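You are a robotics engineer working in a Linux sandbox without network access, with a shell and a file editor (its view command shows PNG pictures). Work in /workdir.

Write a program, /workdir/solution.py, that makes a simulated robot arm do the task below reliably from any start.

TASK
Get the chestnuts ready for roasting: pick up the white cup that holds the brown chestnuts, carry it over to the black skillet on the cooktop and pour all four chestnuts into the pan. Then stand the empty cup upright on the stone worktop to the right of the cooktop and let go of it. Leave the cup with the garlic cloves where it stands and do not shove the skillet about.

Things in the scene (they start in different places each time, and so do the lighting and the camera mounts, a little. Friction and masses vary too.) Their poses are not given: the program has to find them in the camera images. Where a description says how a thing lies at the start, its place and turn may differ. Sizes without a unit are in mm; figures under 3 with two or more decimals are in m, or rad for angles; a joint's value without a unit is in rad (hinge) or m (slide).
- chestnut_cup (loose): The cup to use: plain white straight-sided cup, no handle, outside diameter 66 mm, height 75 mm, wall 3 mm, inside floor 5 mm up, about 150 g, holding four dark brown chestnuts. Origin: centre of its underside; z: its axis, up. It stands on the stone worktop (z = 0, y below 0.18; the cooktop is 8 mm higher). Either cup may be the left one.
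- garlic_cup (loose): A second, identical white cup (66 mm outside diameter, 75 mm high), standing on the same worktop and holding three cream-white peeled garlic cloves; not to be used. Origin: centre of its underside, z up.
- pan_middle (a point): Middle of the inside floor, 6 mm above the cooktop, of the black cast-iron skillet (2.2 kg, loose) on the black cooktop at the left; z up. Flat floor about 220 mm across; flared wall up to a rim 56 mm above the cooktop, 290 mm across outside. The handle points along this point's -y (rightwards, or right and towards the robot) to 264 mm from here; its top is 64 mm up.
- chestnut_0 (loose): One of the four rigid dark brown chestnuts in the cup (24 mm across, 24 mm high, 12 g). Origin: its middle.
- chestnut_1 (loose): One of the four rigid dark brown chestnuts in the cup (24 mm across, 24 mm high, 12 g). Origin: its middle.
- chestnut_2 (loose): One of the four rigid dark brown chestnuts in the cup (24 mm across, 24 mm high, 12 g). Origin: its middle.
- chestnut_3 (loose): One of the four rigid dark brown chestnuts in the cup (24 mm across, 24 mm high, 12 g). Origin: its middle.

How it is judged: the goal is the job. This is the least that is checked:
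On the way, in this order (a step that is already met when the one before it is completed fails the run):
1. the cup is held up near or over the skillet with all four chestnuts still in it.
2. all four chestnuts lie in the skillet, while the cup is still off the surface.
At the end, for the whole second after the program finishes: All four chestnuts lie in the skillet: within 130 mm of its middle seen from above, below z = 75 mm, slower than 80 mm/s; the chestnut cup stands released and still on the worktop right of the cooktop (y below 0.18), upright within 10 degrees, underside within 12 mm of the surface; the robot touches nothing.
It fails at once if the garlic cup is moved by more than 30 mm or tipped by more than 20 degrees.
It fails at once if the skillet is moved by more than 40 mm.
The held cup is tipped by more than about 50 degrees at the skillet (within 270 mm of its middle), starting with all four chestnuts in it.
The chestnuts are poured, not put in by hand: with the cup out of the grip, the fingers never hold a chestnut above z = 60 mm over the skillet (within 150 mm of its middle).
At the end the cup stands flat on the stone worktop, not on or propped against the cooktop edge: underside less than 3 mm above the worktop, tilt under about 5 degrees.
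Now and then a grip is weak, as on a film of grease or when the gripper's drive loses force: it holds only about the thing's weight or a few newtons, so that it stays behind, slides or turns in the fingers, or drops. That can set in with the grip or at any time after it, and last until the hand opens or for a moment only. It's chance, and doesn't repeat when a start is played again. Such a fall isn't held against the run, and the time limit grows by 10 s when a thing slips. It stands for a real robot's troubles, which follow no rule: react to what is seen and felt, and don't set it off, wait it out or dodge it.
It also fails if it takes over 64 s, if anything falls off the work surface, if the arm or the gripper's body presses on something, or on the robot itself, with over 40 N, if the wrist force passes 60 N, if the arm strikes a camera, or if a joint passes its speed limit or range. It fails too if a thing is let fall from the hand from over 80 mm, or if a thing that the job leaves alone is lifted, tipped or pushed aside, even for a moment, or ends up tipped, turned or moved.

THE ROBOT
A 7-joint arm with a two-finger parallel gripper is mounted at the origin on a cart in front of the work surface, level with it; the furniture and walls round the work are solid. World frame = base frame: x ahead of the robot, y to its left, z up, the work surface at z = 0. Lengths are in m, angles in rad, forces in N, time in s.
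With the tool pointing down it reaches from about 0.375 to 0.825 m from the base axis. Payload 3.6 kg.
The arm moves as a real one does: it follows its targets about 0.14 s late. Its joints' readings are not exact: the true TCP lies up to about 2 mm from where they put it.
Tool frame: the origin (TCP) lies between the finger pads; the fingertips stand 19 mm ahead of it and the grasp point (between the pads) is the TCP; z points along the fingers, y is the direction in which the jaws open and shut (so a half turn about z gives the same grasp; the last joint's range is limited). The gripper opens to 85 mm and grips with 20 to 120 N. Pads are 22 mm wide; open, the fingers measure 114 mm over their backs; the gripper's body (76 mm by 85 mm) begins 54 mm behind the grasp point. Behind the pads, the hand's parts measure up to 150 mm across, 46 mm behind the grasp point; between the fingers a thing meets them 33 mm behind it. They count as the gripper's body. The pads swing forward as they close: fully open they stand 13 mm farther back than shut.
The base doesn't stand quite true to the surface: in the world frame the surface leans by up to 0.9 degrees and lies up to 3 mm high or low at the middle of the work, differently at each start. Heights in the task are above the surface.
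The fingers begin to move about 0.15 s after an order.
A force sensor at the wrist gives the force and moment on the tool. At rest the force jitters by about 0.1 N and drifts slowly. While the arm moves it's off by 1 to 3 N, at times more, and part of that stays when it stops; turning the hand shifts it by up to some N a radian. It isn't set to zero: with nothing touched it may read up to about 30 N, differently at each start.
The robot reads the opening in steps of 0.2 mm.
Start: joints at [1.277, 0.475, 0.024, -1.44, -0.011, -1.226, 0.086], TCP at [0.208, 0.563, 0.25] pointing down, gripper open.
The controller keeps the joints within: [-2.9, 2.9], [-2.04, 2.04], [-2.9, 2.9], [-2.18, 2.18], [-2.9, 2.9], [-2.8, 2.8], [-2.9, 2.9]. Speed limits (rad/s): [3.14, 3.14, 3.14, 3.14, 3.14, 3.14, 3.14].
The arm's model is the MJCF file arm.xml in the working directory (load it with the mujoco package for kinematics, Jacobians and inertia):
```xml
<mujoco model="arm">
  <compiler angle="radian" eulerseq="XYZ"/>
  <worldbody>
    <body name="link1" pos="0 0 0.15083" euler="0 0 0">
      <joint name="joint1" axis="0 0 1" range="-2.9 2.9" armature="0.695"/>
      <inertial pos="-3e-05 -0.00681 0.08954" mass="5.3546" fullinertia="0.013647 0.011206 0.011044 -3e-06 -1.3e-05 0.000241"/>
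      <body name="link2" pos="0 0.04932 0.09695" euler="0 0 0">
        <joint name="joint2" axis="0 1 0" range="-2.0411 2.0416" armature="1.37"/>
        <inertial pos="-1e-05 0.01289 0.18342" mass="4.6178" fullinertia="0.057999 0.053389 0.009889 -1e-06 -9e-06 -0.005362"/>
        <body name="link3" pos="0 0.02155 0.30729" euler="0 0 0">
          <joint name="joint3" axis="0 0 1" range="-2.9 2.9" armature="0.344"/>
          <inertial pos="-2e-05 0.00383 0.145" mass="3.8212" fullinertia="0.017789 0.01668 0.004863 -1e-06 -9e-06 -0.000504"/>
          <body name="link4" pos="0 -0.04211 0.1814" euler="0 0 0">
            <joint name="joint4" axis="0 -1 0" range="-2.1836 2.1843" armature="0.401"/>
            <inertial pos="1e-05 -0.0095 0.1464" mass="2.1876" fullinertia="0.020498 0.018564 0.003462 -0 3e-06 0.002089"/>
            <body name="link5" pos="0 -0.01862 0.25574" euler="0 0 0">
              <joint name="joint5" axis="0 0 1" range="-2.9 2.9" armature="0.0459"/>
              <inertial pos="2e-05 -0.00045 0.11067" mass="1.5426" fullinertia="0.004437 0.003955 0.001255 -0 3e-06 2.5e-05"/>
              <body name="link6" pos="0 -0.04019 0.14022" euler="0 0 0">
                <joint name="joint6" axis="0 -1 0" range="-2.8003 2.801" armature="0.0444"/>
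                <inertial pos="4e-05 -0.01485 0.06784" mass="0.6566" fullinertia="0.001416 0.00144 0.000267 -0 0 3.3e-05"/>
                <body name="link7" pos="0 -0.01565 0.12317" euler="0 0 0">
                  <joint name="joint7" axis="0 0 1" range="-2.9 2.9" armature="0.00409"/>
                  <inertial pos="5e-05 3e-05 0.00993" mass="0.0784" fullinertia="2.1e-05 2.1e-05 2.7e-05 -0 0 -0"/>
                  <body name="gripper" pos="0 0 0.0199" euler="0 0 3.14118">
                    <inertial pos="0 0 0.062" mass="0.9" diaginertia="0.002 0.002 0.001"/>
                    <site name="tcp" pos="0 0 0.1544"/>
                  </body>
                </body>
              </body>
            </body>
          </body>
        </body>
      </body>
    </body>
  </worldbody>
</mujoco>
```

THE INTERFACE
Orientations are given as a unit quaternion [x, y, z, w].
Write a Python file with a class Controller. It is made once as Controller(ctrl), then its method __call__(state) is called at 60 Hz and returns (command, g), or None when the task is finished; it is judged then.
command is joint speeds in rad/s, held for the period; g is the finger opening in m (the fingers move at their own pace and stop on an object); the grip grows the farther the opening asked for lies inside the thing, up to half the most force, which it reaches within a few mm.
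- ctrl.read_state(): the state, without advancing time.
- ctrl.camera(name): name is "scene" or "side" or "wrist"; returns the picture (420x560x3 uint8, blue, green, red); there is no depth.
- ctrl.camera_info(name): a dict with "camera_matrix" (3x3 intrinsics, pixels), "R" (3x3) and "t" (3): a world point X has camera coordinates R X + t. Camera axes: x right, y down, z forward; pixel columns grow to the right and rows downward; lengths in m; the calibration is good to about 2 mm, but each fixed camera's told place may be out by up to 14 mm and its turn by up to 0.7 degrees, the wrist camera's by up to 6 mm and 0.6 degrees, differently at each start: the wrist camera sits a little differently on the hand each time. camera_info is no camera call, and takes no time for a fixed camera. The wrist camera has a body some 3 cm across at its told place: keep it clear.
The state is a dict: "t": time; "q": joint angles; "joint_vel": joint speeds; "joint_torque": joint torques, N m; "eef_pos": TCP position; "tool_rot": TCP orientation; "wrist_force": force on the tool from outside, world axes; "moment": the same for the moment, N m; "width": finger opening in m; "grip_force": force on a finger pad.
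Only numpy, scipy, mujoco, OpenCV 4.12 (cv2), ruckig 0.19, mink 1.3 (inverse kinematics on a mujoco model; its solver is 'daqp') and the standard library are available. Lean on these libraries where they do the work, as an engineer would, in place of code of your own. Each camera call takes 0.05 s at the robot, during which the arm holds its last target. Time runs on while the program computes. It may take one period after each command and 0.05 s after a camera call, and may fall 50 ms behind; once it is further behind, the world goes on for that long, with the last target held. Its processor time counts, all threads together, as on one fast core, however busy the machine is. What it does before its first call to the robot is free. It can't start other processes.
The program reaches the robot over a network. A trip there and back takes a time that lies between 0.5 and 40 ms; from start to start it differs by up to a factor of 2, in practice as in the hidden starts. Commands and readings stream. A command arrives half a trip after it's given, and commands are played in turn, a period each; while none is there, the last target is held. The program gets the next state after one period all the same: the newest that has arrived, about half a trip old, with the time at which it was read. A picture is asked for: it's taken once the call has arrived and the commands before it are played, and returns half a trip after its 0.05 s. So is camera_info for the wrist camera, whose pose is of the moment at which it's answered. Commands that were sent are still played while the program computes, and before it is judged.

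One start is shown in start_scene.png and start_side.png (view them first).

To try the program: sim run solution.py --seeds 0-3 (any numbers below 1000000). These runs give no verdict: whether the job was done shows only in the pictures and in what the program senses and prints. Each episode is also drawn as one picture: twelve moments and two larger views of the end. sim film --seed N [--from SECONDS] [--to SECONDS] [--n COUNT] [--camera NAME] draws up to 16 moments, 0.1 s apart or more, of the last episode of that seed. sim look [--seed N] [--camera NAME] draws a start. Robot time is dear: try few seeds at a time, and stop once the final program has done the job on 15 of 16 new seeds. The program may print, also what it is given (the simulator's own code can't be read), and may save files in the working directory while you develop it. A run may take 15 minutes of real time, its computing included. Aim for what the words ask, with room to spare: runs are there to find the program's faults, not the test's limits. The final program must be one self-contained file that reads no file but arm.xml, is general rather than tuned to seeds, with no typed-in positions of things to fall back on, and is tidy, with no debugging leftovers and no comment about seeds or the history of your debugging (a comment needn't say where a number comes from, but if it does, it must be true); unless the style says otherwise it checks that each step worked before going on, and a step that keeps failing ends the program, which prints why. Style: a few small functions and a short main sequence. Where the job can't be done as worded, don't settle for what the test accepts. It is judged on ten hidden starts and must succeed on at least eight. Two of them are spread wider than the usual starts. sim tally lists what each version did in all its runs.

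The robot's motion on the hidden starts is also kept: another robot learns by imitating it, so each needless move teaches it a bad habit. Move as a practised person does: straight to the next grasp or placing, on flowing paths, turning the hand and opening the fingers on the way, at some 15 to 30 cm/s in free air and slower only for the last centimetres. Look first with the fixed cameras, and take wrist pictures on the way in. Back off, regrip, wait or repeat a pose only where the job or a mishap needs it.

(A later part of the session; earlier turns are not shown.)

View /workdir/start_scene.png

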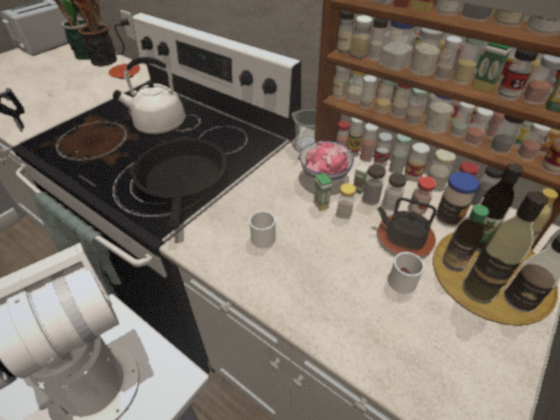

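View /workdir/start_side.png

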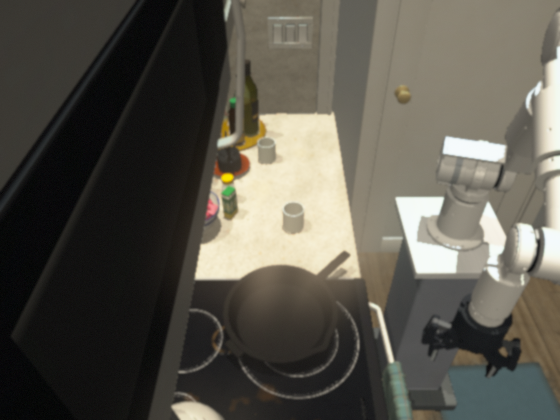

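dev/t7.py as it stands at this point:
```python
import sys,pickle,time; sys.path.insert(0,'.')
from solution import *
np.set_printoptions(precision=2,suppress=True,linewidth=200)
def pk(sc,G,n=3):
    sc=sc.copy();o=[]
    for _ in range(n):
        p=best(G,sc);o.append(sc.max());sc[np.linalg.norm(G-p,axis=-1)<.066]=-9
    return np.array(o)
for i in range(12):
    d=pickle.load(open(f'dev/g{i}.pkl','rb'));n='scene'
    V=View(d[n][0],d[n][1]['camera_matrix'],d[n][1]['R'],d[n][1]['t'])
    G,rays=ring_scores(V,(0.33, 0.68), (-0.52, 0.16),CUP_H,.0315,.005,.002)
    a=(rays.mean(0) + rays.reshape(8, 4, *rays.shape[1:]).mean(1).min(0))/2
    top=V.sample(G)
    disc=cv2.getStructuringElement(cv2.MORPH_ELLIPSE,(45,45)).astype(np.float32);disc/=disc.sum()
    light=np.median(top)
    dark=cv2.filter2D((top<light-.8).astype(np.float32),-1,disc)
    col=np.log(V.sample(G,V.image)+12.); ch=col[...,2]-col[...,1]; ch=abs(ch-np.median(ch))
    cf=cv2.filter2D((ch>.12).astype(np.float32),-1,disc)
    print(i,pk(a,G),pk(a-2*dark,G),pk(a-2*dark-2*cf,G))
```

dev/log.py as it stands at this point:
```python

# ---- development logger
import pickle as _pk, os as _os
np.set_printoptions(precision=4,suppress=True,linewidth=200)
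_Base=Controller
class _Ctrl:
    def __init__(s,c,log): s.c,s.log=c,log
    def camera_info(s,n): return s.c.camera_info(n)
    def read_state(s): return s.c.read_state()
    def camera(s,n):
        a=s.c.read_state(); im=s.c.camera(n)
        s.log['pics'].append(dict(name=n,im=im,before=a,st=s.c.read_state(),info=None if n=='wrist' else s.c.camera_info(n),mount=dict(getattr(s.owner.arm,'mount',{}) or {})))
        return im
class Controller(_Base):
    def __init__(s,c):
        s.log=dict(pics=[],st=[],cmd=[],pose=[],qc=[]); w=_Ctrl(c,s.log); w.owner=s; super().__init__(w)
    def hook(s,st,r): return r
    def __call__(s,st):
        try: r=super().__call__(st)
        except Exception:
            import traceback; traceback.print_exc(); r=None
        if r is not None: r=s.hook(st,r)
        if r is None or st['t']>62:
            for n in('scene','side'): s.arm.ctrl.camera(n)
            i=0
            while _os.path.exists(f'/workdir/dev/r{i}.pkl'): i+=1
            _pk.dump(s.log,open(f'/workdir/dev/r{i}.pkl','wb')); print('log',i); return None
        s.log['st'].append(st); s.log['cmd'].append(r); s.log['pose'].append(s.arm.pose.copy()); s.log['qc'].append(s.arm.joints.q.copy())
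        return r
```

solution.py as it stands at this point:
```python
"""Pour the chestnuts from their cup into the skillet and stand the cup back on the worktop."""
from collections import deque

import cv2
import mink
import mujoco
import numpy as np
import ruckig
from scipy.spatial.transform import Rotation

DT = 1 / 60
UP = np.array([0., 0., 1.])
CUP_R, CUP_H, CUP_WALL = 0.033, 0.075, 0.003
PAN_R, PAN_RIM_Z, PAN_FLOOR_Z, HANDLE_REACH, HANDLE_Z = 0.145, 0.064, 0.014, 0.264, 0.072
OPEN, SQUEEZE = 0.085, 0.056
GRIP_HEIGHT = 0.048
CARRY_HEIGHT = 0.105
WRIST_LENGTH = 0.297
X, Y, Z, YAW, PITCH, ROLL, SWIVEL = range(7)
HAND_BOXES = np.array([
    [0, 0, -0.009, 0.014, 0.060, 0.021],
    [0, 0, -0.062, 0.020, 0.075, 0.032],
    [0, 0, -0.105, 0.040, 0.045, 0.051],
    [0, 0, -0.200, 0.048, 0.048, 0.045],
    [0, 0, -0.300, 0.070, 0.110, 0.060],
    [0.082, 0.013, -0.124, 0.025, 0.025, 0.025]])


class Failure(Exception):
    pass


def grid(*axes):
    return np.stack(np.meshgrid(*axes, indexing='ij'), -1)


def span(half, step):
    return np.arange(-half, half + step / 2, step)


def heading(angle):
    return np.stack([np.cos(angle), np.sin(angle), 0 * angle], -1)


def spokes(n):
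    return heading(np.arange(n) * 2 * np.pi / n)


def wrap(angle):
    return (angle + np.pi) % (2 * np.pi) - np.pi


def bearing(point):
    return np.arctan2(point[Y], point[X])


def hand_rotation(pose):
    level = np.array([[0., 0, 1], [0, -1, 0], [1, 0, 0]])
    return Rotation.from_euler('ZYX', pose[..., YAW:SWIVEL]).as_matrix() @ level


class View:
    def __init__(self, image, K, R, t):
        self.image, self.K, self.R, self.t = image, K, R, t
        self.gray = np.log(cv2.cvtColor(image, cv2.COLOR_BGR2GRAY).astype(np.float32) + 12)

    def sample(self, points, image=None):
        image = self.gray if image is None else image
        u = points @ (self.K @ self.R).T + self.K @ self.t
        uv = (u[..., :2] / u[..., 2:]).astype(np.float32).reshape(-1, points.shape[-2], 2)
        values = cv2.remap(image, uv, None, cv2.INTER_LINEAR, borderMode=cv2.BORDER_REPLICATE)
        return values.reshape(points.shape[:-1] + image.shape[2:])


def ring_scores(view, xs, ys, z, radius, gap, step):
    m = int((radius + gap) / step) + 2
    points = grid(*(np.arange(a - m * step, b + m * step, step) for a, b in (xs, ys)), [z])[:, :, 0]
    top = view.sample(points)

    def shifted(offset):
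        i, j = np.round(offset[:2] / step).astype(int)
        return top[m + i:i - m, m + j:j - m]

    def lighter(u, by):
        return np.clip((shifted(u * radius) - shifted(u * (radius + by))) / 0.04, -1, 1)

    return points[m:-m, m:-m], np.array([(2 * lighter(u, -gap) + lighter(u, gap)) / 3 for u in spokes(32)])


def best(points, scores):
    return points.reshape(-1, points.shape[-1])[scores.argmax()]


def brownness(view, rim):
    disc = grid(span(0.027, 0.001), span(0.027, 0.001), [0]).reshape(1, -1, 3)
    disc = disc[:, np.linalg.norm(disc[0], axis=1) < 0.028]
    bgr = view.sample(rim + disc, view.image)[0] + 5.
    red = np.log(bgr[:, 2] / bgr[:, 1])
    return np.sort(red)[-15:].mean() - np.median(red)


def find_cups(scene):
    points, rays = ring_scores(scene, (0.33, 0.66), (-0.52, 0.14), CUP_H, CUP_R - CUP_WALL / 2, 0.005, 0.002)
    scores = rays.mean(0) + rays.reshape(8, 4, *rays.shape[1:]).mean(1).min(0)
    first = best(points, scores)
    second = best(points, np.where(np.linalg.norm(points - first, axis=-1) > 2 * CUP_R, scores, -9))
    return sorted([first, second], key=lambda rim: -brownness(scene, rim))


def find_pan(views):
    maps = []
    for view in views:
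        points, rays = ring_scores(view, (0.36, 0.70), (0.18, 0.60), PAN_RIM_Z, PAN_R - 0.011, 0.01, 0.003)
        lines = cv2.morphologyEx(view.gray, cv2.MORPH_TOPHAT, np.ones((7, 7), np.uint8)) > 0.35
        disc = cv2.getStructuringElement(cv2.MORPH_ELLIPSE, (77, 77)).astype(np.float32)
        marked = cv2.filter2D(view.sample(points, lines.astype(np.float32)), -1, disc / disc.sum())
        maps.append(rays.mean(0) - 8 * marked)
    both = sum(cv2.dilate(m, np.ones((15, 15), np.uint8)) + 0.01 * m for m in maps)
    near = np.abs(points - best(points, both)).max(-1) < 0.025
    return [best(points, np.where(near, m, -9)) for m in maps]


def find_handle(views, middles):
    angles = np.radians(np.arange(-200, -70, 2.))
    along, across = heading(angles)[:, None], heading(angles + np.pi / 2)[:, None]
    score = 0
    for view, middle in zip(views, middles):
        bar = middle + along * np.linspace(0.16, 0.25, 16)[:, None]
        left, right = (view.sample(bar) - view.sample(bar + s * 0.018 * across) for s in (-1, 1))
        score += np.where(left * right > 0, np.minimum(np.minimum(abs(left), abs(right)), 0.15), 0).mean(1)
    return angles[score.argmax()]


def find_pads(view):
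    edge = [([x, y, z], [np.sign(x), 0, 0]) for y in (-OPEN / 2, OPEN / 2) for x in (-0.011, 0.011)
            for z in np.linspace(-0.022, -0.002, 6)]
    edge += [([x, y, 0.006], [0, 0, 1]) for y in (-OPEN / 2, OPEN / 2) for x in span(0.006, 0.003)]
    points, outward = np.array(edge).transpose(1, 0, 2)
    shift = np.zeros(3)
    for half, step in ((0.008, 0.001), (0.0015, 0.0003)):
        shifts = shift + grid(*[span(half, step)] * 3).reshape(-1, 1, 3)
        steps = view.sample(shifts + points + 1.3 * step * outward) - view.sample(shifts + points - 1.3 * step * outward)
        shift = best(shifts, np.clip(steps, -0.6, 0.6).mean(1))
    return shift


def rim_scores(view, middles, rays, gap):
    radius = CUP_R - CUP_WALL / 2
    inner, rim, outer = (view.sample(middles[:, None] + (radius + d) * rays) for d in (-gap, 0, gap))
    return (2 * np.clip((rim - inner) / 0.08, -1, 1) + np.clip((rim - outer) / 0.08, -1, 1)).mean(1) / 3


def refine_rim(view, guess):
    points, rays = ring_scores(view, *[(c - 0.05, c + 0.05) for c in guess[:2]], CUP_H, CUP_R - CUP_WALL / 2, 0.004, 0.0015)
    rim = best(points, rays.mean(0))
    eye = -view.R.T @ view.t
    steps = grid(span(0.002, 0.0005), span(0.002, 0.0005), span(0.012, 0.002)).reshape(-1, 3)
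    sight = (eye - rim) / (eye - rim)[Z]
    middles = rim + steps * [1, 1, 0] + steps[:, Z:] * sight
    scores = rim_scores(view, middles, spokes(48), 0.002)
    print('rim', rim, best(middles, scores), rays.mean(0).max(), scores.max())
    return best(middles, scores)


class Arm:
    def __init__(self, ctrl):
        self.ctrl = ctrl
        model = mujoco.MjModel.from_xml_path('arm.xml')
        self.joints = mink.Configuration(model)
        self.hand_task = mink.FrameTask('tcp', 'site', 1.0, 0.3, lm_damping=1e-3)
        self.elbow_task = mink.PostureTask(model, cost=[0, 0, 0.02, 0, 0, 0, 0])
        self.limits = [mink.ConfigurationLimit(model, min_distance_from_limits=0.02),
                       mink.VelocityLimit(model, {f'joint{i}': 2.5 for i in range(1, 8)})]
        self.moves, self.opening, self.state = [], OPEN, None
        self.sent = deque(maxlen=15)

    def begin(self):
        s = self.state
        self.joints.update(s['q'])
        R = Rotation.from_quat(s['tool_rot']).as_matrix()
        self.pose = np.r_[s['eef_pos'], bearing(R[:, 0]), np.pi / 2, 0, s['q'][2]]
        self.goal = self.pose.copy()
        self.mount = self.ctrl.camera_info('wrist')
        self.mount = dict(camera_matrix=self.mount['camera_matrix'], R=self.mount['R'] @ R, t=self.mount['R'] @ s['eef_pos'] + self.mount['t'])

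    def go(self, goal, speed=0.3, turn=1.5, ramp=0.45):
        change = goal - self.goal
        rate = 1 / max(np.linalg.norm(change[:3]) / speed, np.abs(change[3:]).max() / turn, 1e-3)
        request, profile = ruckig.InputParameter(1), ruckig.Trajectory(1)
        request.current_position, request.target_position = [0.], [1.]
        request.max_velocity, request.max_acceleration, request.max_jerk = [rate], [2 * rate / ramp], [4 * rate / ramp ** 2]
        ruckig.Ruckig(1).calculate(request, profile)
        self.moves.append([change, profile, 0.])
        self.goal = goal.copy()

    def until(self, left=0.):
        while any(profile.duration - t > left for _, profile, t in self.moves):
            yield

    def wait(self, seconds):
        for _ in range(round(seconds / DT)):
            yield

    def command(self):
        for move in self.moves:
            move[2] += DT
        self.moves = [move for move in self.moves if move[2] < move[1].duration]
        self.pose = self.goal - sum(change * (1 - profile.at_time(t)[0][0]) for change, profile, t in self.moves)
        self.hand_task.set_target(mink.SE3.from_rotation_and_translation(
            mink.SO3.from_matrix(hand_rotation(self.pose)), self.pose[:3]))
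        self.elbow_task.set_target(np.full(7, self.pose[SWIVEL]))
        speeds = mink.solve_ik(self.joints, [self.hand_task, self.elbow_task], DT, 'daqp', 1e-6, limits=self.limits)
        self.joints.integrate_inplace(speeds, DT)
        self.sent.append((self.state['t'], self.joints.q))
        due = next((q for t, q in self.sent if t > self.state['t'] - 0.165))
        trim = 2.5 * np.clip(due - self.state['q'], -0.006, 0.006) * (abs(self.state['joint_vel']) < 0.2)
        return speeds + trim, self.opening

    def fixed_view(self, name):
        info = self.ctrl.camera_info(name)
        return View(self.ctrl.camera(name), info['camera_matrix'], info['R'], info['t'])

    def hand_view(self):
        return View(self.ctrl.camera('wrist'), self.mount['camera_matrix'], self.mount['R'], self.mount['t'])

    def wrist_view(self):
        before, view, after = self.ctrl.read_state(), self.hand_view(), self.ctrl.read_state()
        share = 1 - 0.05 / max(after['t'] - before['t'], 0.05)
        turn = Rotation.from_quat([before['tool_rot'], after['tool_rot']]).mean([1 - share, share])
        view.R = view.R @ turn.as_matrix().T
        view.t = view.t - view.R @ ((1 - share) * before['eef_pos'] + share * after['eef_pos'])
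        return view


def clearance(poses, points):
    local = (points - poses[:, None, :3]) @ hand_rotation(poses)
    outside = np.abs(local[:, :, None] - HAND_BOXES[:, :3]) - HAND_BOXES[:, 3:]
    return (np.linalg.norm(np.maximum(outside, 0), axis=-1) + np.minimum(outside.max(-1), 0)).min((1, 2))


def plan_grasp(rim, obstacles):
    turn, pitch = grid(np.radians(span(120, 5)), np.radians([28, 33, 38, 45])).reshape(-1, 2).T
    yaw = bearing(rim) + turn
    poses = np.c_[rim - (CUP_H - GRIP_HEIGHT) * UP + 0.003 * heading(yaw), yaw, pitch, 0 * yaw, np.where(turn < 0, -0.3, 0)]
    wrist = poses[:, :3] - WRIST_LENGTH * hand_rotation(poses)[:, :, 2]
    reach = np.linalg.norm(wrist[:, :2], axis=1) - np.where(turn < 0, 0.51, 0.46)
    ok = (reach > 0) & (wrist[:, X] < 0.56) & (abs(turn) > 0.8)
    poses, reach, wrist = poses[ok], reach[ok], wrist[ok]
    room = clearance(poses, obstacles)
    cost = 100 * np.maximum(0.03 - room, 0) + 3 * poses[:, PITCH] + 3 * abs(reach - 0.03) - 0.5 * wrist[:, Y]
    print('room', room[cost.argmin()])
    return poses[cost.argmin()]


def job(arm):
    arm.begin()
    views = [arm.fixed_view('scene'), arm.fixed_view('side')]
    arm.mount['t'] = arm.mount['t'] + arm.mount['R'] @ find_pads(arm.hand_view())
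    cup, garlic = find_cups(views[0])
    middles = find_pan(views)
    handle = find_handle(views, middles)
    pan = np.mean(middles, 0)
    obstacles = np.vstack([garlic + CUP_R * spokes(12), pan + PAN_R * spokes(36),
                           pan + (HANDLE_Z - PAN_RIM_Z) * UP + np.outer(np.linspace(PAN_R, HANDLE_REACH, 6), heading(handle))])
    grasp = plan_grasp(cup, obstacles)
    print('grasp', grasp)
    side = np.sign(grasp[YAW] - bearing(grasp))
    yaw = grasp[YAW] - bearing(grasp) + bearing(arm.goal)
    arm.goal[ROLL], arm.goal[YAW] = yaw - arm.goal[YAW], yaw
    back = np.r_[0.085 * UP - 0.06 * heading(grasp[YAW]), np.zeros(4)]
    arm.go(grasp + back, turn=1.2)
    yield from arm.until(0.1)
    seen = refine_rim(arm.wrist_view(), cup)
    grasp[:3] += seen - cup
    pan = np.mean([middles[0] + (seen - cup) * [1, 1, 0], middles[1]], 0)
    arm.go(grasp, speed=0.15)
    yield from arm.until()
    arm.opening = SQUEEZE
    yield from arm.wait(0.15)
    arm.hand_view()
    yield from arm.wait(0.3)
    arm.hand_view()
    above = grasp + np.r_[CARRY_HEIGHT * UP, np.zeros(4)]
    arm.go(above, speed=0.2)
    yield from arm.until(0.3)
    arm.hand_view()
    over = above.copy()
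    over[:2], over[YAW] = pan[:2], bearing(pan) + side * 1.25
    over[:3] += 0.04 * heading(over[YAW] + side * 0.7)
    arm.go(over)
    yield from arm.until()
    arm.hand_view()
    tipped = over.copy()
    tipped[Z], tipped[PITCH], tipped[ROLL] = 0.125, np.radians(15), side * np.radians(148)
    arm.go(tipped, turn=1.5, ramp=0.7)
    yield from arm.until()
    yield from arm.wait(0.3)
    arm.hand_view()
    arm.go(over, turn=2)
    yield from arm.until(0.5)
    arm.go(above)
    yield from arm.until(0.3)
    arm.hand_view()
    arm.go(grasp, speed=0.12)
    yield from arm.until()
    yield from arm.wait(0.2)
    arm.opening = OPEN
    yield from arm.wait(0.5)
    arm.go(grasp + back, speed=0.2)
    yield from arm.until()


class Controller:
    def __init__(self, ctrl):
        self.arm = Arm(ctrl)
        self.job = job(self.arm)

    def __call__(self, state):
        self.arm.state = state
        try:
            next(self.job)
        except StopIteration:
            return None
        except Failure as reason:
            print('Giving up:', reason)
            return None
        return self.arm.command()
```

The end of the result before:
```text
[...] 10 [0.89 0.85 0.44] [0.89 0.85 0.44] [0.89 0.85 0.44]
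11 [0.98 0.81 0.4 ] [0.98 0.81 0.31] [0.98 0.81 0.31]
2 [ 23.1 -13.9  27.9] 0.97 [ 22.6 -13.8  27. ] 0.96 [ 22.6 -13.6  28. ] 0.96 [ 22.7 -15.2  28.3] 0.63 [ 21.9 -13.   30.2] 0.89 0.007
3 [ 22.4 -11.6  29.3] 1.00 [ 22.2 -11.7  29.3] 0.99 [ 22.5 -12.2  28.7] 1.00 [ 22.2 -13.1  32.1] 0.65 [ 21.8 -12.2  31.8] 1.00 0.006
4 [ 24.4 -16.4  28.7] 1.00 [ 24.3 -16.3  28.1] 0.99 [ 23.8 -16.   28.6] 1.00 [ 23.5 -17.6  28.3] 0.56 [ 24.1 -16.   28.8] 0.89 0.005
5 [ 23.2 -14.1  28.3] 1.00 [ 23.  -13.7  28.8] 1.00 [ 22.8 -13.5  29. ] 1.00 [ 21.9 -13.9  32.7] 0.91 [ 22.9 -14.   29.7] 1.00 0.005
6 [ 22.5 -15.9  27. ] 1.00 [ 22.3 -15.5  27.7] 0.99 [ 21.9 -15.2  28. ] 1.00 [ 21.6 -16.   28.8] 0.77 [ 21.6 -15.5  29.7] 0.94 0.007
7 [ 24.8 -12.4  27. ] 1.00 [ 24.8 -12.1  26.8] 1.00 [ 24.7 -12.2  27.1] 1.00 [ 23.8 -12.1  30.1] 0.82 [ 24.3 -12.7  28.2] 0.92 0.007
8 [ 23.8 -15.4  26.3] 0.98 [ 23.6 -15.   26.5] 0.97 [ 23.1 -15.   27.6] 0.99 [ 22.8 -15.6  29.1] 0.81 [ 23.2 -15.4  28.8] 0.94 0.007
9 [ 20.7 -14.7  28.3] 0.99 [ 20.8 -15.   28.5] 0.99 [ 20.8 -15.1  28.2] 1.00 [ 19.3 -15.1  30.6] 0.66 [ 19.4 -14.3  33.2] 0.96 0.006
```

```bash
cd /workdir; python - <<'E'
s=open('dev/t7.py').read()
s=s[:s.index("    top=V.sample")]+'''    g=cv2.GaussianBlur(V.gray,(0,0),.8);busy=np.minimum(np.hypot(cv2.Sobel(g,-1,0,1),cv2.Sobel(g,-1,1,0))/8/.04,1)
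    inner=cv2.blur(V.sample(G,busy),(15,15)); wall=cv2.blur(V.sample(G*[1,1,.0]+[0,0,.01],busy),(15,15))
    print(i,pk(a,G),pk(a-.5*inner,G),pk(a-.5*inner-.5*wall,G),pk(a-inner-wall,G))
'''
open('dev/t7.py','w').write(s)
E
python dev/t7.py
```

```text
0 [0.72 0.53 0.37] [0.65 0.47 0.17] [0.52 0.42 0.1 ] [ 0.33  0.31 -0.04]
1 [0.91 0.89 0.42] [0.81 0.73 0.25] [0.72 0.52 0.2 ] [ 0.56  0.13 -0.01]
2 [0.86 0.7  0.49] [0.73 0.62 0.13] [0.62 0.54 0.05] [ 0.39  0.37 -0.1 ]
3 [0.74 0.57 0.41] [0.62 0.49 0.18] [0.42 0.41 0.08] [ 0.26  0.08 -0.09]
4 [0.58 0.49 0.41] [0.44 0.38 0.17] [0.27 0.18 0.11] [-0.03 -0.04 -0.09]
5 [0.58 0.55 0.42] [0.42 0.41 0.12] [0.31 0.18 0.07] [ 0.06 -0.08 -0.1 ]
6 [0.53 0.5  0.39] [0.46 0.39 0.17] [0.33 0.22 0.1 ] [ 0.13 -0.04 -0.04]
7 [0.7  0.64 0.43] [0.61 0.54 0.2 ] [0.52 0.47 0.11] [ 0.34  0.3  -0.08]
8 [0.57 0.56 0.39] [0.5  0.45 0.21] [0.43 0.24 0.16] [ 0.29 -0.03 -0.08]
9 [0.66 0.57 0.38] [0.49 0.47 0.14] [0.42 0.18 0.04] [ 0.27 -0.11 -0.13]
10 [0.89 0.85 0.44] [0.79 0.75 0.29] [0.7  0.64 0.23] [0.54 0.4  0.02]
11 [0.98 0.81 0.4 ] [0.86 0.7  0.18] [0.65 0.64 0.03] [ 0.48  0.33 -0.12]
```

```bash
cd /workdir; cat > solution.py <<'E'
"""Pour the chestnuts from their cup into the skillet and stand the cup back on the worktop.

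The hand comes in slanted and takes the cup round its side, which leaves the mouth free and in sight
of the wrist camera; it pours by rolling the wrist. Steps are generators that yield once a period.
"""
from collections import deque, namedtuple

import cv2
import mink
import mujoco
import numpy as np
import ruckig
from scipy.spatial.transform import Rotation

DT, ARM_LAG, CAMERA_TIME = 1 / 60, 0.165, 0.05
UP = np.array([0., 0., 1.])

CUP_R, CUP_H, RIM_R = 0.033, 0.075, 0.0315
PAN_R, PAN_FLOOR_Z, PAN_RIM_Z, HANDLE_REACH, HANDLE_Z = 0.145, 0.014, 0.064, 0.264, 0.072
COOKTOP_Y, COOKTOP_Z = 0.19, 0.008

OPEN, SQUEEZE = 0.085, 0.056          # finger openings asked for
EMPTY_WIDTH, FIRM_GRIP = 0.059, 20    # narrower than this, the cup is gone; N on a pad in a sound grip
GRIP_DEPTH = 0.027                    # from the rim down to the pads
SLANTS = np.radians([28, 33, 38, 45, 52])   # of the fingers below level, when they hold the cup upright
CARRY_Z = 0.18                        # of the rim, so that the cup's underside clears the other cup
WRIST_LENGTH = 0.297
HAND_BOXES = np.array([               # centre and half sizes in the tool frame
    [0, 0, -0.009, 0.014, 0.060, 0.021],            # fingers
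    [0, 0, -0.062, 0.020, 0.075, 0.032],            # knuckles
    [0, 0, -0.105, 0.040, 0.045, 0.051],            # gripper's body
    [0, 0, -0.200, 0.048, 0.048, 0.045],            # last links
    [0, 0, -0.300, 0.070, 0.110, 0.060],            # wrist
    [0.082, 0.013, -0.124, 0.025, 0.025, 0.025]])   # camera

# A pose is the TCP, the fingers' heading, their pitch below level, the roll about them, and joint 3.
X, Y, Z, YAW, PITCH, ROLL, SWIVEL = range(7)
Cup = namedtuple('Cup', 'rim axis')      # middle of the mouth and unit axis, in the world
Hold = namedtuple('Hold', 'x z slant')   # middle of the mouth and lean of the cup, in the tool frame


class Mishap(Exception):
    """A step did not work: the cup has to be taken anew."""


class Failure(Exception):
    """The job cannot go on."""


# ---------------------------------------------------------------- geometry

def grid(*axes):
    return np.stack(np.meshgrid(*axes, indexing='ij'), -1)


def span(half, step):
    return np.arange(-half, half + step / 2, step)


def unit(vectors):
    return vectors / np.linalg.norm(vectors, axis=-1, keepdims=True)


def heading(angle):
    return np.stack([np.cos(angle), np.sin(angle), 0 * angle], -1)


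def spokes(count):
    return heading(np.arange(count) * 2 * np.pi / count)


def bearing(point):
    return np.arctan2(point[Y], point[X])


def apart(a, b):
    """Distance seen from above."""
    return np.linalg.norm(a[..., :2] - b[..., :2], axis=-1)


def best(candidates, scores):
    return candidates.reshape(-1, candidates.shape[-1])[scores.argmax()]


def moved(pose, by):
    return np.r_[pose[:3] + by, pose[3:]]


def hand_rotation(pose):
    level = np.array([[0., 0, 1], [0, -1, 0], [1, 0, 0]])   # fingers ahead, camera on top
    return Rotation.from_euler('ZYX', pose[..., YAW:SWIVEL]).as_matrix() @ level


def hand_side(pose):
    """+1 if the fingers point to the left of the line from the base, -1 if to the right."""
    return np.copysign(1, pose[YAW] - bearing(pose))


def planned_hold(slant):
    return Hold(GRIP_DEPTH * np.cos(slant), -GRIP_DEPTH * np.sin(slant) - 0.003, slant)


def hand_pose(rim, hold, yaw, pitch):
    """The pose that has a held cup's mouth at rim. A swivelled elbow keeps joint 7 off its limit."""
    pose = np.r_[rim, yaw, pitch, 0, -0.3 * (yaw < bearing(rim))]
    return moved(pose, -hand_rotation(pose) @ [hold.x, 0, hold.z])


def floor_height(points, pan):
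    return np.where(apart(points, pan) < PAN_R, PAN_FLOOR_Z, COOKTOP_Z * (points[..., Y] > COOKTOP_Y))


def clearance(poses, points):
    local = (points - poses[:, None, :3]) @ hand_rotation(poses)
    outside = np.abs(local[:, :, None] - HAND_BOXES[:, :3]) - HAND_BOXES[:, 3:]
    return (np.linalg.norm(np.maximum(outside, 0), axis=-1) + np.minimum(outside.max(-1), 0)).min((1, 2))


def choose_stance(rim, obstacles, slants, side=0):
    """Yaw and slant for a cup standing at rim: clear of obstacles, flat, and well within reach."""
    turn, slant = grid(np.radians(span(120, 5)), slants).reshape(-1, 2).T
    poses = np.zeros((len(turn), 7))
    poses[:, :3], poses[:, YAW], poses[:, PITCH] = rim - GRIP_DEPTH * UP, bearing(rim) + turn, slant
    wrist = poses[:, :3] - WRIST_LENGTH * hand_rotation(poses)[:, :, 2]
    spare = np.linalg.norm(wrist[:, :2], axis=1) - np.where(turn < 0, 0.51, 0.46)   # before the elbow folds up
    usable = (spare > 0) & (abs(turn) > 0.8)
    if not usable.any():
        raise Failure('the cup is out of reach')
    cost = 3 * slant + 3 * abs(spare - 0.03) - 0.5 * wrist[:, Y] - side * np.sign(turn)
    cost += 100 * np.maximum(wrist[:, X] - 0.56, 0)   # keep the wrist from the crowded back of the worktop
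    cost = cost[usable] + 100 * np.maximum(0.03 - clearance(poses[usable], obstacles), 0)
    return poses[usable][cost.argmin(), YAW:ROLL]


# ---------------------------------------------------------------- vision

class View:
    """A picture with the pose of its camera, to be sampled at points in space."""

    def __init__(self, image, K, R, t):
        self.image, self.K, self.R, self.t, self.eye = image, K, R, t, -R.T @ t
        self.gray = np.log(cv2.cvtColor(image, cv2.COLOR_BGR2GRAY).astype(np.float32) + 12)

    def sample(self, points, image=None):
        image = self.gray if image is None else image
        u = points @ (self.K @ self.R).T + self.K @ self.t
        uv = (u[..., :2] / u[..., 2:]).astype(np.float32).reshape(-1, points.shape[-2], 2)
        values = [cv2.remap(image, uv[i:i + 30000], None, cv2.INTER_LINEAR, borderMode=cv2.BORDER_REPLICATE)
                  for i in range(0, len(uv), 30000)]
        return np.concatenate(values).reshape(points.shape[:-1] + image.shape[2:])


def ring_map(view, xs, ys, z, radius, gap, step):
    """For each point of a level grid: how much a light ring round it stands out, along each of 32 rays."""
    m = int((radius + gap) / step) + 2
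    points = grid(*(np.arange(a - m * step, b + m * step, step) for a, b in (xs, ys)), [z])[:, :, 0]
    top = view.sample(points)

    def shifted(offset):
        i, j = np.round(offset[:2] / step).astype(int)
        return top[m + i:i - m, m + j:j - m]

    def lighter(ray, by):
        return np.clip((shifted(ray * radius) - shifted(ray * (radius + by))) / 0.04, -1, 1)

    return points[m:-m, m:-m], np.array([(2 * lighter(ray, -gap) + lighter(ray, gap)) / 3 for ray in spokes(32)])


def rim_scores(view, middles, rays, gap):
    """How well each circle fits a cup's rim: lighter than the inside wall, and unlike what lies outside."""
    inner, rim, outer = (view.sample(middles[:, None] + (RIM_R + d) * rays) for d in (-gap, 0, gap))
    return (2 * np.clip((rim - inner) / 0.08, -1, 1) + np.minimum(abs(rim - outer) / 0.08, 1)).mean(1) / 3


def redness(view, middle, rays):
    """Of the reddest patch in a cup's mouth, above the mouth's usual colour."""
    bgr = view.sample(middle + np.linspace(0.002, 0.028, 27)[:, None, None] * rays, view.image) + 5.
    red = np.sort(np.log(bgr[..., 2] / bgr[..., 1]), axis=None)
    return red[-15:].mean() - red[len(red) // 4]


def find_cups(view):
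    """Both rims in the scene picture, the likelier chestnut cup first (a far cup may hide its contents)."""
    points, rays = ring_map(view, (0.33, 0.68), (-0.52, 0.16), CUP_H, RIM_R, 0.005, 0.002)
    slope = np.hypot(*np.gradient(cv2.GaussianBlur(view.gray, (0, 0), 0.8)))
    cluttered = cv2.blur(view.sample(points, np.minimum(slope / 0.04, 1)), (15, 15))
    scores = rays.mean(0) + rays.reshape(8, 4, *rays.shape[1:]).mean(1).min(0) - 1.2 * cluttered
    first = best(points, scores)
    second = best(points, np.where(apart(points, first) > 2 * CUP_R, scores, -np.inf))
    return sorted([first, second], key=lambda rim: -redness(view, rim, spokes(64)) - 0.2 * apart(rim, view.eye))


def find_pan(views):
    """The middle of the skillet's rim in each view. The skillet hides the cooktop's white burner marks."""
    disc = cv2.getStructuringElement(cv2.MORPH_ELLIPSE, (77, 77)).astype(np.float32)
    maps = []
    for view in views:
        points, rays = ring_map(view, (0.36, 0.70), (0.18, 0.60), PAN_RIM_Z, PAN_R - 0.011, 0.01, 0.003)
        marks = cv2.morphologyEx(view.gray, cv2.MORPH_TOPHAT, np.ones((7, 7), np.uint8)) > 0.35
        maps.append(rays.mean(0) - 8 * cv2.filter2D(view.sample(points, np.float32(marks)), -1, disc / disc.sum()))
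    agreed = sum(cv2.dilate(scores, np.ones((17, 17), np.uint8)) + 0.01 * scores for scores in maps)
    if agreed.max() < 0.5:
        raise Failure('the skillet is not to be seen')
    near = np.abs(points - best(points, agreed)).max(-1) < 0.028
    return [best(points, np.where(near, scores, -np.inf)) for scores in maps]


def find_handle(views, middles):
    """The direction from the skillet's middle in which a bar stands out from both its sides."""
    angles = np.radians(np.arange(-200, -70, 2.))
    along, across = heading(angles)[:, None], heading(angles + np.pi / 2)[:, None]
    scores = 0
    for view, middle in zip(views, middles):
        bar = middle + along * np.linspace(0.16, 0.25, 16)[:, None]
        left, right = (view.sample(bar) - view.sample(bar + offset * across) for offset in (-0.018, 0.018))
        scores += ((left * right > 0) * np.minimum(np.minimum(abs(left), abs(right)), 0.15)).mean(1)
    return best(along, scores)


def find_pads(view):
    """How far the open pads' dark faces appear shifted in the tool frame: the wrist camera's error."""
    faces = (-OPEN / 2, OPEN / 2)
    edges = [([x, y, z], [np.sign(x), 0, 0]) for y in faces for x in (-0.011, 0.011) for z in span(0.01, 0.004) - 0.012]
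    edges += [([x, y, 0.006], [0, 0, 1]) for y in faces for x in span(0.006, 0.003)]
    points, outward = np.array(edges).transpose(1, 0, 2)
    shift = np.zeros(3)
    for half, step in ((0.008, 0.001), (0.0015, 0.0003)):
        shifts = shift + grid(*[span(half, step)] * 3).reshape(-1, 1, 3)
        outside, inside = (view.sample(shifts + points + d * step * outward) for d in (1.3, -1.3))
        shift = best(shifts, np.clip(outside - inside, -0.6, 0.6).mean(1))
    return shift


def find_standing_cup(view, near, reach, pan, avoid):
    """An upright cup in a wrist picture, within reach of a point and away from another, or None."""
    z = CUP_H + floor_height(near, pan)
    points, rays = ring_map(view, *[(c - reach, c + reach) for c in near[:2]], z, RIM_R, 0.004, 0.0015)
    rim = best(points, np.where(apart(points, avoid) > 1.5 * CUP_R, rays.mean(0), -np.inf))
    steps = grid(span(0.002, 0.0005), span(0.002, 0.0005), span(0.016, 0.002)).reshape(-1, 3)
    middles = rim + steps * [1, 1, 0] + steps[:, Z:] * (view.eye - rim) / (view.eye - rim)[Z]
    scores = rim_scores(view, middles, spokes(48), 0.002)
    weights = np.exp((scores - scores.max()) / 0.01)
    return Cup(weights @ middles / weights.sum(), UP) if scores.max() > 0.75 else None


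def outline_scores(view, middles, axes, gap):
    """How well the picture's edges follow the visible outline of a cup with each middle and axis."""
    middles, axes = middles[:, None], axes[:, None]
    sight = unit(view.eye - middles)
    side = unit(np.cross(axes, sight))
    front = np.cross(side, axes)
    cos, sin = spokes(16).T[:2, :, None]
    rays = cos * side + sin * front
    normals = unit(np.cross(cos * front - sin * side, sight))
    mouth_seen, near_half = (sight * axes).sum(-1) > 0, sin[:, 0] > 0
    along = np.linspace(-0.4, 0.4, 6)[:, None] * CUP_H * axes
    edges = [(along + CUP_R * side, side, True), (along - CUP_R * side, side, True),
             (CUP_H / 2 * axes + CUP_R * rays, normals, near_half | mouth_seen),
             (CUP_H / 2 * axes + (CUP_R - 0.003) * rays, normals, mouth_seen & (gap < 0.002)),
             (-CUP_H / 2 * axes + CUP_R * rays, normals, near_half | ~mouth_seen)]
    total = 0
    for points, normal, seen in edges:
        step = view.sample(middles + points + gap * normal) - view.sample(middles + points - gap * normal)
        total += (seen * (np.minimum(abs(step) / 0.15, 1) - 0.5)).sum(1)
    return total / 18


def find_lying_cup(view, near, reach, pan, avoid):
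    """A cup on its side in a wrist picture, within reach of a point and away from another, or None."""
    def scored(guesses, gap):
        middles = guesses * [1, 1, 0] + np.outer(CUP_R + floor_height(guesses, pan), UP)
        return outline_scores(view, middles, heading(guesses[:, 2]), gap) - (apart(middles, avoid) < 2 * CUP_R)

    guesses = np.r_[near[:2], 0] + grid(span(reach, 0.006), span(reach, 0.006), span(np.pi, np.pi / 12)[1:]).reshape(-1, 3)
    guess = best(guesses, scored(guesses, 0.004))
    turns = np.r_[span(0.18, 0.03), span(0.18, 0.03) + np.pi]
    guesses = guess + grid(span(0.006, 0.001), span(0.006, 0.001), turns).reshape(-1, 3)
    scores = scored(guesses, 0.0015)
    guess = best(guesses, scores)
    middle, axis = np.r_[guess[:2], CUP_R + floor_height(guess, pan)], heading(guess[2])
    return Cup(middle + CUP_H / 2 * axis, axis) if scores.max() > 0.5 else None


def mouth_in_hand(holds):
    """Middles and radial directions of held cups' mouths, in the tool frame."""
    x, z, slant = np.atleast_2d(holds).T[:, :, None]
    cos, sin = spokes(32).T[:2]
    return np.c_[x, 0 * x, z], np.stack([cos * np.sin(slant), sin + 0 * slant, cos * np.cos(slant)], -1)


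def find_hold(view, expected):
    """How the cup sits between the pads, or None. The search widens only if it isn't about as expected."""
    for half, step, turn in ((0.0075, 0.0015, 0.14), (0.045, 0.0025, 0.98)):
        holds = expected + grid(span(half, step), span(half, step), span(turn, 0.14)).reshape(-1, 3)
        hold = best(holds, rim_scores(view, *mouth_in_hand(holds), 0.003))
        holds = hold + grid(span(0.0028, 0.0007), span(0.0028, 0.0007), span(0.14, 0.035)).reshape(-1, 3)
        scores = rim_scores(view, *mouth_in_hand(holds), 0.002)
        if scores.max() > 0.75:
            weights = np.exp((scores - scores.max()) / 0.01)
            return Hold(*(weights @ holds / weights.sum()))
    return None


def holds_chestnuts(view, hold):
    middle, rays = mouth_in_hand(hold)
    return redness(view, middle, rays) > 0.5


def count_chestnuts(view, pan):
    """Brown patches of a chestnut's size in the skillet."""
    points = pan * [1, 1, 0] + grid(span(0.13, 0.002), span(0.13, 0.002), [PAN_FLOOR_Z + 0.012])[:, :, 0]
    bgr = view.sample(points, view.image) + 5.
    red = np.log(bgr[..., 2] / bgr[..., 0])
    brown = np.float32((red > np.median(red) + 0.35) & (apart(points, pan) < 0.13))
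    count = 0
    while (cover := cv2.blur(brown, (9, 9))).max() > 0.45:
        brown[apart(points, best(points, cover)) < 0.016] = 0
        count += 1
    return count


# ---------------------------------------------------------------- the arm

class Arm:
    """Follows a sum of smooth moves: a move begun before the last has ended rounds the corner."""

    def __init__(self, ctrl):
        self.ctrl = ctrl
        model = mujoco.MjModel.from_xml_path('arm.xml')
        self.joints = mink.Configuration(model)
        self.hand_task = mink.FrameTask('tcp', 'site', 1.0, 0.3, lm_damping=1e-3)
        self.elbow_task = mink.PostureTask(model, cost=[0, 0, 0.02, 0, 0, 0, 0])
        self.limits = [mink.ConfigurationLimit(model, min_distance_from_limits=0.03),
                       mink.VelocityLimit(model, {f'joint{i}': 2.4 for i in range(1, 8)})]
        self.moves, self.sent = [], deque(maxlen=15)
        self.opening, self.holding = OPEN, False
        self.state = self.pose = self.goal = self.mount = None

    def begin(self):
        """Take over the start pose and calibrate the wrist camera against the open fingers."""
        R, position = Rotation.from_quat(self.state['tool_rot']).as_matrix(), self.state['eef_pos']
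        self.joints.update(self.state['q'])
        self.pose = self.goal = np.r_[position, bearing(R[:, 0]), np.pi / 2, 0, self.state['q'][2]]
        info = self.ctrl.camera_info('wrist')
        K, turn, shift = self.mount = info['camera_matrix'], info['R'] @ R, info['R'] @ position + info['t']
        self.mount = K, turn, shift + turn @ find_pads(self.hand_view())

    def go(self, goal, speed=0.3, turn=1.5, ramp=0.45):
        change = goal - self.goal
        rate = 1 / max(np.linalg.norm(change[:3]) / speed, np.abs(change[3:]).max() / turn, 0.05)
        request, profile = ruckig.InputParameter(1), ruckig.Trajectory(1)
        request.current_position, request.target_position = [0.], [1.]
        request.max_velocity, request.max_acceleration = [rate], [2 * rate / ramp]
        request.max_jerk = [4 * rate / ramp ** 2]
        ruckig.Ruckig(1).calculate(request, profile)
        self.moves.append((change, profile, 0.))
        self.goal = goal

    def halt(self):
        """Stop where the hand now is, which is a little short of its target."""
        self.moves, self.goal = [], self.pose
        self.go(np.r_[self.state['eef_pos'], self.pose[3:]], ramp=0.1)

    def until(self, left=0., guard=np.inf):
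        """Move until only so many seconds are left. Stops and returns True if the force changes by guard."""
        free = self.state['wrist_force']
        while any(profile.duration - t > left for _, profile, t in self.moves):
            if self.holding and self.state['width'] < EMPTY_WIDTH:
                raise Mishap('the cup slipped out of the fingers')
            if np.linalg.norm(self.state['wrist_force'] - free) > guard:
                self.halt()
                return True
            yield
        return False

    def wait(self, seconds, done=lambda state: False):
        end = self.state['t'] + seconds
        while self.state['t'] < end and not done(self.state):
            yield

    def let_go(self):
        self.opening, self.holding = OPEN, False
        yield from self.wait(1, lambda state: state['width'] > 0.076)

    def command(self):
        self.moves = [(change, profile, t + DT) for change, profile, t in self.moves if t + DT < profile.duration]
        self.pose = self.goal - sum(change * (1 - profile.at_time(t)[0][0]) for change, profile, t in self.moves)
        turn = mink.SO3.from_matrix(hand_rotation(self.pose))
        self.hand_task.set_target(mink.SE3.from_rotation_and_translation(turn, self.pose[:3]))
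        self.elbow_task.set_target(np.full(7, self.pose[SWIVEL]))
        speeds = mink.solve_ik(self.joints, [self.hand_task, self.elbow_task], DT, 'daqp', 1e-6, limits=self.limits)
        self.joints.integrate_inplace(speeds, DT)
        # Slow joints are trimmed towards where they should be by now.
        self.sent.append((self.state['t'], self.joints.q))
        due = next(q for t, q in self.sent if t > self.state['t'] - ARM_LAG)
        trim = 2.5 * np.clip(due - self.state['q'], -0.006, 0.006) * (abs(self.state['joint_vel']) < 0.2)
        return speeds + trim, self.opening

    def fixed_view(self, name):
        info = self.ctrl.camera_info(name)
        return View(self.ctrl.camera(name), info['camera_matrix'], info['R'], info['t'])

    def hand_view(self):
        """A wrist picture in the tool frame."""
        return View(self.ctrl.camera('wrist'), *self.mount)

    def wrist_view(self):
        """A wrist picture in the world frame; it shows the moment at which the camera call began."""
        before, image, after = self.ctrl.read_state(), self.ctrl.camera('wrist'), self.ctrl.read_state()
        early = CAMERA_TIME / max(after['t'] - before['t'], CAMERA_TIME)
        tool = Rotation.from_quat([before['tool_rot'], after['tool_rot']]).mean([early, 1 - early])
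        K, turn, shift = self.mount
        R = turn @ tool.as_matrix().T
        return View(image, K, R, shift - R @ (early * before['eef_pos'] + (1 - early) * after['eef_pos']))


# ---------------------------------------------------------------- the job

class Kitchen:
    """What is known of the scene, first from the fixed cameras."""

    def __init__(self, arm):
        views = [arm.fixed_view('scene'), arm.fixed_view('side')]
        rim, self.garlic = find_cups(views[0])
        middles = find_pan(views)
        self.pan, self.handle = np.mean(middles, 0), find_handle(views, middles)
        self.cup = Cup(rim, UP)   # where the chestnut cup was last seen; None if it has to be looked for
        self.home = None          # where its rim was when it was first taken
        self.hold = None
        self.poured = False

    def obstacles(self):
        garlic = self.garlic + CUP_R * spokes(12)
        handle = self.pan + np.outer(np.linspace(PAN_R, HANDLE_REACH, 6), self.handle) + (HANDLE_Z - PAN_RIM_Z) * UP
        return np.vstack([garlic, garlic - CUP_H / 2 * UP, self.pan + PAN_R * spokes(36), handle])


def is_upright(cup):
    return cup.axis[Z] > 0.5


def backed_off(pose):
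    return moved(pose, 0.085 * UP - 0.068 * hand_rotation(pose)[:, 2] * [1, 1, 0])


def swing(arm, goal):
    """Start towards goal; by way of pointing straight down where the wrist would else pass its singularity."""
    if hand_side(goal) != hand_side(arm.goal) or max(goal[PITCH], arm.goal[PITCH]) > 1.4:
        if abs(arm.goal[PITCH] - np.pi / 2) > 0.01:
            arm.go(np.r_[arm.goal[:2], max(arm.goal[Z], 0.2), arm.goal[YAW], np.pi / 2, 0, 0])
        yield from arm.until()
        # Pointing down, yaw and roll are the same turn: start with the goal's yaw and let the roll unwind.
        change = goal[YAW] - bearing(goal) + bearing(arm.goal) - arm.goal[YAW]
        arm.goal = arm.goal + [0, 0, 0, change, 0, change, 0]
    arm.go(goal, turn=1.3)


def search(arm, kitchen):
    """Look down from above the hand for a cup that fell or isn't where it was thought to be."""
    near = arm.goal[:3]
    arm.go(np.r_[near[:2], 0.22, arm.goal[3:]])
    yield from arm.until(0.4)
    arm.go(np.r_[near[:2] - 0.03 * heading(arm.goal[YAW])[:2], 0.22, arm.goal[YAW], np.pi / 2, 0, 0], turn=1.8)
    yield from arm.until()
    for _ in range(2):
        yield from arm.wait(0.3)
        view = arm.wrist_view()
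        for find in (find_standing_cup, find_lying_cup):
            kitchen.cup = find(view, near, 0.16, kitchen.pan, kitchen.garlic)
            if kitchen.cup:
                return
    raise Failure('the cup is not to be seen standing or lying near the hand')


def approach(arm, kitchen):
    """Bring the open hand close to the cup and look at it on the way in. Returns the grasp pose."""
    for _ in range(3):
        if kitchen.cup is None:
            yield from search(arm, kitchen)
        cup = kitchen.cup
        if is_upright(cup):
            yaw, slant = choose_stance(cup.rim, kitchen.obstacles(), SLANTS)
            pitch, find, middle = slant, find_standing_cup, cup.rim
        else:
            turn = np.clip(bearing(Rotation.from_rotvec(-bearing(cup.rim) * UP).apply(cup.axis)), -2.6, 2.6)
            yaw, slant = bearing(cup.rim) + turn, SLANTS[0]
            pitch, find, middle = slant + np.pi / 2, find_lying_cup, cup.rim - CUP_H / 2 * cup.axis
        kitchen.hold = planned_hold(slant)
        yield from swing(arm, backed_off(hand_pose(cup.rim, kitchen.hold, yaw, pitch)))
        yield from arm.until(0.2 if is_upright(cup) else 0)
        view = arm.wrist_view()
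        seen = kitchen.cup = find(view, middle, 0.05, kitchen.pan, kitchen.garlic)
        if seen is None or seen.axis @ cup.axis < 0.95:
            continue
        if kitchen.home is None and is_upright(seen):
            if apart(seen.rim, cup.rim) > 0.002:   # the scene camera errs alike for the other things
                kitchen.garlic = kitchen.garlic + (seen.rim - cup.rim) * [1, 1, 0]
                kitchen.pan = kitchen.pan + (seen.rim - cup.rim) * [0.5, 0.5, 0]
            if redness(view, seen.rim, spokes(64)) < 0.5:
                kitchen.cup, kitchen.garlic = Cup(kitchen.garlic, UP), seen.rim
                continue
        return hand_pose(seen.rim, kitchen.hold, yaw, pitch)
    raise Failure('no cup with chestnuts could be made out from close by')


def check_grip(arm, kitchen):
    """Measure anew how the cup sits in the hand. True if the grip is firm and the cup has not shifted."""
    before, now = kitchen.hold, find_hold(arm.hand_view(), kitchen.hold)
    kitchen.hold = now or before
    return bool(now and arm.state['grip_force'] > FIRM_GRIP
                and np.hypot(now.x - before.x, now.z - before.z) < 0.006 and abs(now.slant - before.slant) < 0.15)


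def pick_up(arm, kitchen):
    """Take the cup and lift it. True if it came up firmly held."""
    grasp = yield from approach(arm, kitchen)
    arm.go(grasp, speed=0.16)
    if (yield from arm.until(0.05, guard=12)):
        raise Mishap('the hand met something on its way to the cup')
    arm.opening = SQUEEZE
    yield from arm.wait(0.7, lambda state: state['grip_force'] > FIRM_GRIP)
    yield from arm.wait(0.05)
    hold = find_hold(arm.hand_view(), kitchen.hold)
    if arm.state['grip_force'] < FIRM_GRIP or arm.state['width'] < EMPTY_WIDTH or hold is None:
        raise Mishap('the fingers did not get a firm grip')
    arm.holding, kitchen.hold = True, hold
    rim = grasp[:3] + hand_rotation(grasp) @ [hold.x, 0, hold.z]
    if kitchen.home is None:
        kitchen.home = rim
    arm.go(moved(grasp, (CARRY_Z - rim[Z]) * UP), speed=0.22)
    yield from arm.until(0.3)
    return check_grip(arm, kitchen)


def pour(arm, kitchen):
    """Carry the cup to the skillet and, if it is still firmly held, tip it until it is empty."""
    side = hand_side(arm.goal)
    yaw = bearing(kitchen.pan) + side * 1.25
    rim = np.r_[kitchen.pan[:2], CARRY_Z] + 0.05 * heading(yaw + side * 1.0)   # so that they land in the middle
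    over = hand_pose(rim, kitchen.hold, yaw, kitchen.hold.slant)
    yield from swing(arm, over)
    yield from arm.until(0.15)
    if not check_grip(arm, kitchen):
        return
    flat = np.clip(np.radians(35) - 0.7 * kitchen.hold.slant, 0.1, 0.3)
    for pitch, roll in ((flat, 148), (0.1, 162), (0.1, 135), (0.05, 168)):
        tipped = np.r_[over[:PITCH], pitch, side * np.radians(roll), over[SWIVEL]]
        tipped[Z] = PAN_RIM_Z + 0.026 - (hand_rotation(tipped) @ HAND_BOXES[-1, :3] * UP)[Z]   # camera above the rim
        tipped[Z] = max(tipped[Z], 0.12)
        arm.go(tipped, ramp=0.7)
        yield from arm.until()
        yield from arm.wait(0.25)
        if not holds_chestnuts(arm.hand_view(), kitchen.hold):
            kitchen.poured = True
            break
    arm.go(over, turn=2)
    yield from arm.until(0.7)


def put_down(arm, kitchen):
    """Stand the cup where it was first taken, let go, back off and see that it stands."""
    def standing():
        return hand_pose(kitchen.home, kitchen.hold, yaw, np.clip(kitchen.hold.slant, 0.35, 1.2))

    yaw, _ = choose_stance(kitchen.home, kitchen.obstacles(), [max(kitchen.hold.slant, 0.35)], hand_side(arm.goal))
    yield from swing(arm, moved(standing(), (CARRY_Z - kitchen.home[Z]) * UP))
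    yield from arm.until(0.3)
    view = arm.hand_view()
    hold = find_hold(view, kitchen.hold)
    if hold:
        kitchen.hold, kitchen.poured = hold, kitchen.poured and not holds_chestnuts(view, hold)
    free = arm.state['wrist_force'][Z]
    arm.go(moved(standing(), (0.012 if hold else 0.05) * UP), speed=0.2)
    touched = yield from arm.until(0.25, guard=10)
    if not touched:
        arm.go(standing(), speed=0.04, ramp=0.3)
        touched = yield from arm.until(guard=8)
        yield from arm.wait(0.2, lambda state: state['wrist_force'][Z] - free > 3)
    if not touched and arm.state['wrist_force'][Z] - free < 2:
        arm.go(moved(standing(), -0.015 * UP), speed=0.015, ramp=0.1)
        yield from arm.until(guard=3)
    kitchen.cup = Cup(kitchen.home, UP)
    yield from arm.let_go()
    arm.go(backed_off(arm.goal), speed=0.2)
    yield from arm.until()
    kitchen.cup = find_standing_cup(arm.wrist_view(), kitchen.home, 0.05, kitchen.pan, kitchen.garlic)
    if kitchen.cup is None:
        raise Mishap('the cup does not stand where it was put')


def recover(arm, kitchen):
    """Open the hand and draw it back. A cup lost away from where it stood has to be looked for."""
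    arm.halt()
    if kitchen.cup and (apart(arm.pose, kitchen.cup.rim) > 0.05 or not is_upright(kitchen.cup)):
        kitchen.cup = None
    yield from arm.let_go()
    if arm.goal[Z] < 0.1:
        arm.go(backed_off(arm.goal), speed=0.2)
        yield from arm.until(0.2)


def job(arm):
    arm.begin()
    kitchen = Kitchen(arm)
    for _ in range(5):
        try:
            firm = yield from pick_up(arm, kitchen)
            if firm and not kitchen.poured:
                yield from pour(arm, kitchen)
            yield from put_down(arm, kitchen)
            if kitchen.poured:
                seen = count_chestnuts(arm.fixed_view('side'), kitchen.pan)
                print(f'The cup is empty and stands on the worktop; {seen} chestnuts show in the skillet.')
                return
            print('The cup shifted in the fingers or did not empty: taking it anew.')
        except Mishap as reason:
            print(f'At {arm.state["t"]:.1f} s {reason}: trying again.')
            yield from recover(arm, kitchen)
    raise Failure('five tries with the cup all went wrong')


class Controller:
    def __init__(self, ctrl):
        self.arm = Arm(ctrl)
        self.job = job(self.arm)

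    def __call__(self, state):
        self.arm.state = state
        try:
            next(self.job)
        except StopIteration:
            return None
        except Failure as reason:
            print(f'Giving up: {reason}.')
            return None
        return self.arm.command()
E
sed -i "s/mount=dict(getattr(s.owner.arm,'mount',{}) or {})/mount=s.owner.arm.mount/" dev/log.py
cat > dev/t9.py <<'E'
import sys,pickle,time; sys.path.insert(0,'.')
from solution import *
np.set_printoptions(precision=3,suppress=True,linewidth=200)
def fv(p): return View(p['im'],p['info']['camera_matrix'],p['info']['R'],p['info']['t'])
for i in range(2,10):
    L=pickle.load(open(f'dev/r{i}.pkl','rb'));P=L['pics'];V=[fv(P[0]),fv(P[1])]
    t=time.time();cups=find_cups(V[0]);m=find_pan(V);pan=np.mean(m,0);t=time.time()-t
    o=[]
    for p in P[5:10]:
        k=p['mount'];W=View(p['im'],k['camera_matrix'],k['R'],k['t']);h=planned_hold(SLANTS[0])
        o.append(round(float(redness(W,*mouth_in_hand(h))),2))
    p=P[3];s=p['before'];R=k['R']@Rotation.from_quat(s['tool_rot']).as_matrix().T;W=View(p['im'],k['camera_matrix'],R,k['t']-R@s['eef_pos'])
    t1=time.time();c=find_standing_cup(W,cups[0],.05,pan,cups[1]);t1=time.time()-t1
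    print(i,[round(float(redness(V[0],r,spokes(64))),2) for r in cups],o,c.rim,redness(W,c.rim,spokes(64)).round(2),count_chestnuts(fv(P[-1]),pan),count_chestnuts(V[1],pan),round(t,3),round(t1,3))
E
OMP_NUM_THREADS=1 python dev/t9.py
```

```text
2 [0.31, 0.02] [0.74, 0.71, 0.68, 0.01, 0.03] [ 0.445 -0.109  0.078] 0.62 4 0 0.206 0.022
3 [0.1, 0.02] [0.96, 0.95, 0.92, 0.02, 0.02] [ 0.56  -0.08   0.071] 1.02 4 0 0.092 0.024
4 [0.32, 0.03] [0.91, 0.97, 0.97, 0.02, 0.02] [0.435 0.004 0.072] 1.07 4 0 0.073 0.024
5 [0.53, 0.02] [1.1, 1.02, 0.85, 0.02, 0.02] [ 0.508 -0.228  0.071] 1.08 4 0 0.12 0.027
6 [0.3, 0.02] [1.13, 1.0, 0.95, 0.02, 0.02] [ 0.544 -0.244  0.076] 1.39 4 0 0.077 0.027
7 [0.28, 0.02] [0.96, 0.96, 0.98, 0.01, 0.03] [ 0.573 -0.265  0.073] 1.09 4 0 0.099 0.03
8 [0.09, 0.02] [1.17, 1.15, 1.12, 0.02, 0.02] [ 0.539 -0.114  0.072] 1.16 4 0 0.083 0.027
9 [0.76, 0.02] [0.64, 0.6, 0.56, 0.01, 0.02] [ 0.441 -0.358  0.077] 0.42 4 0 0.073 0.029
```

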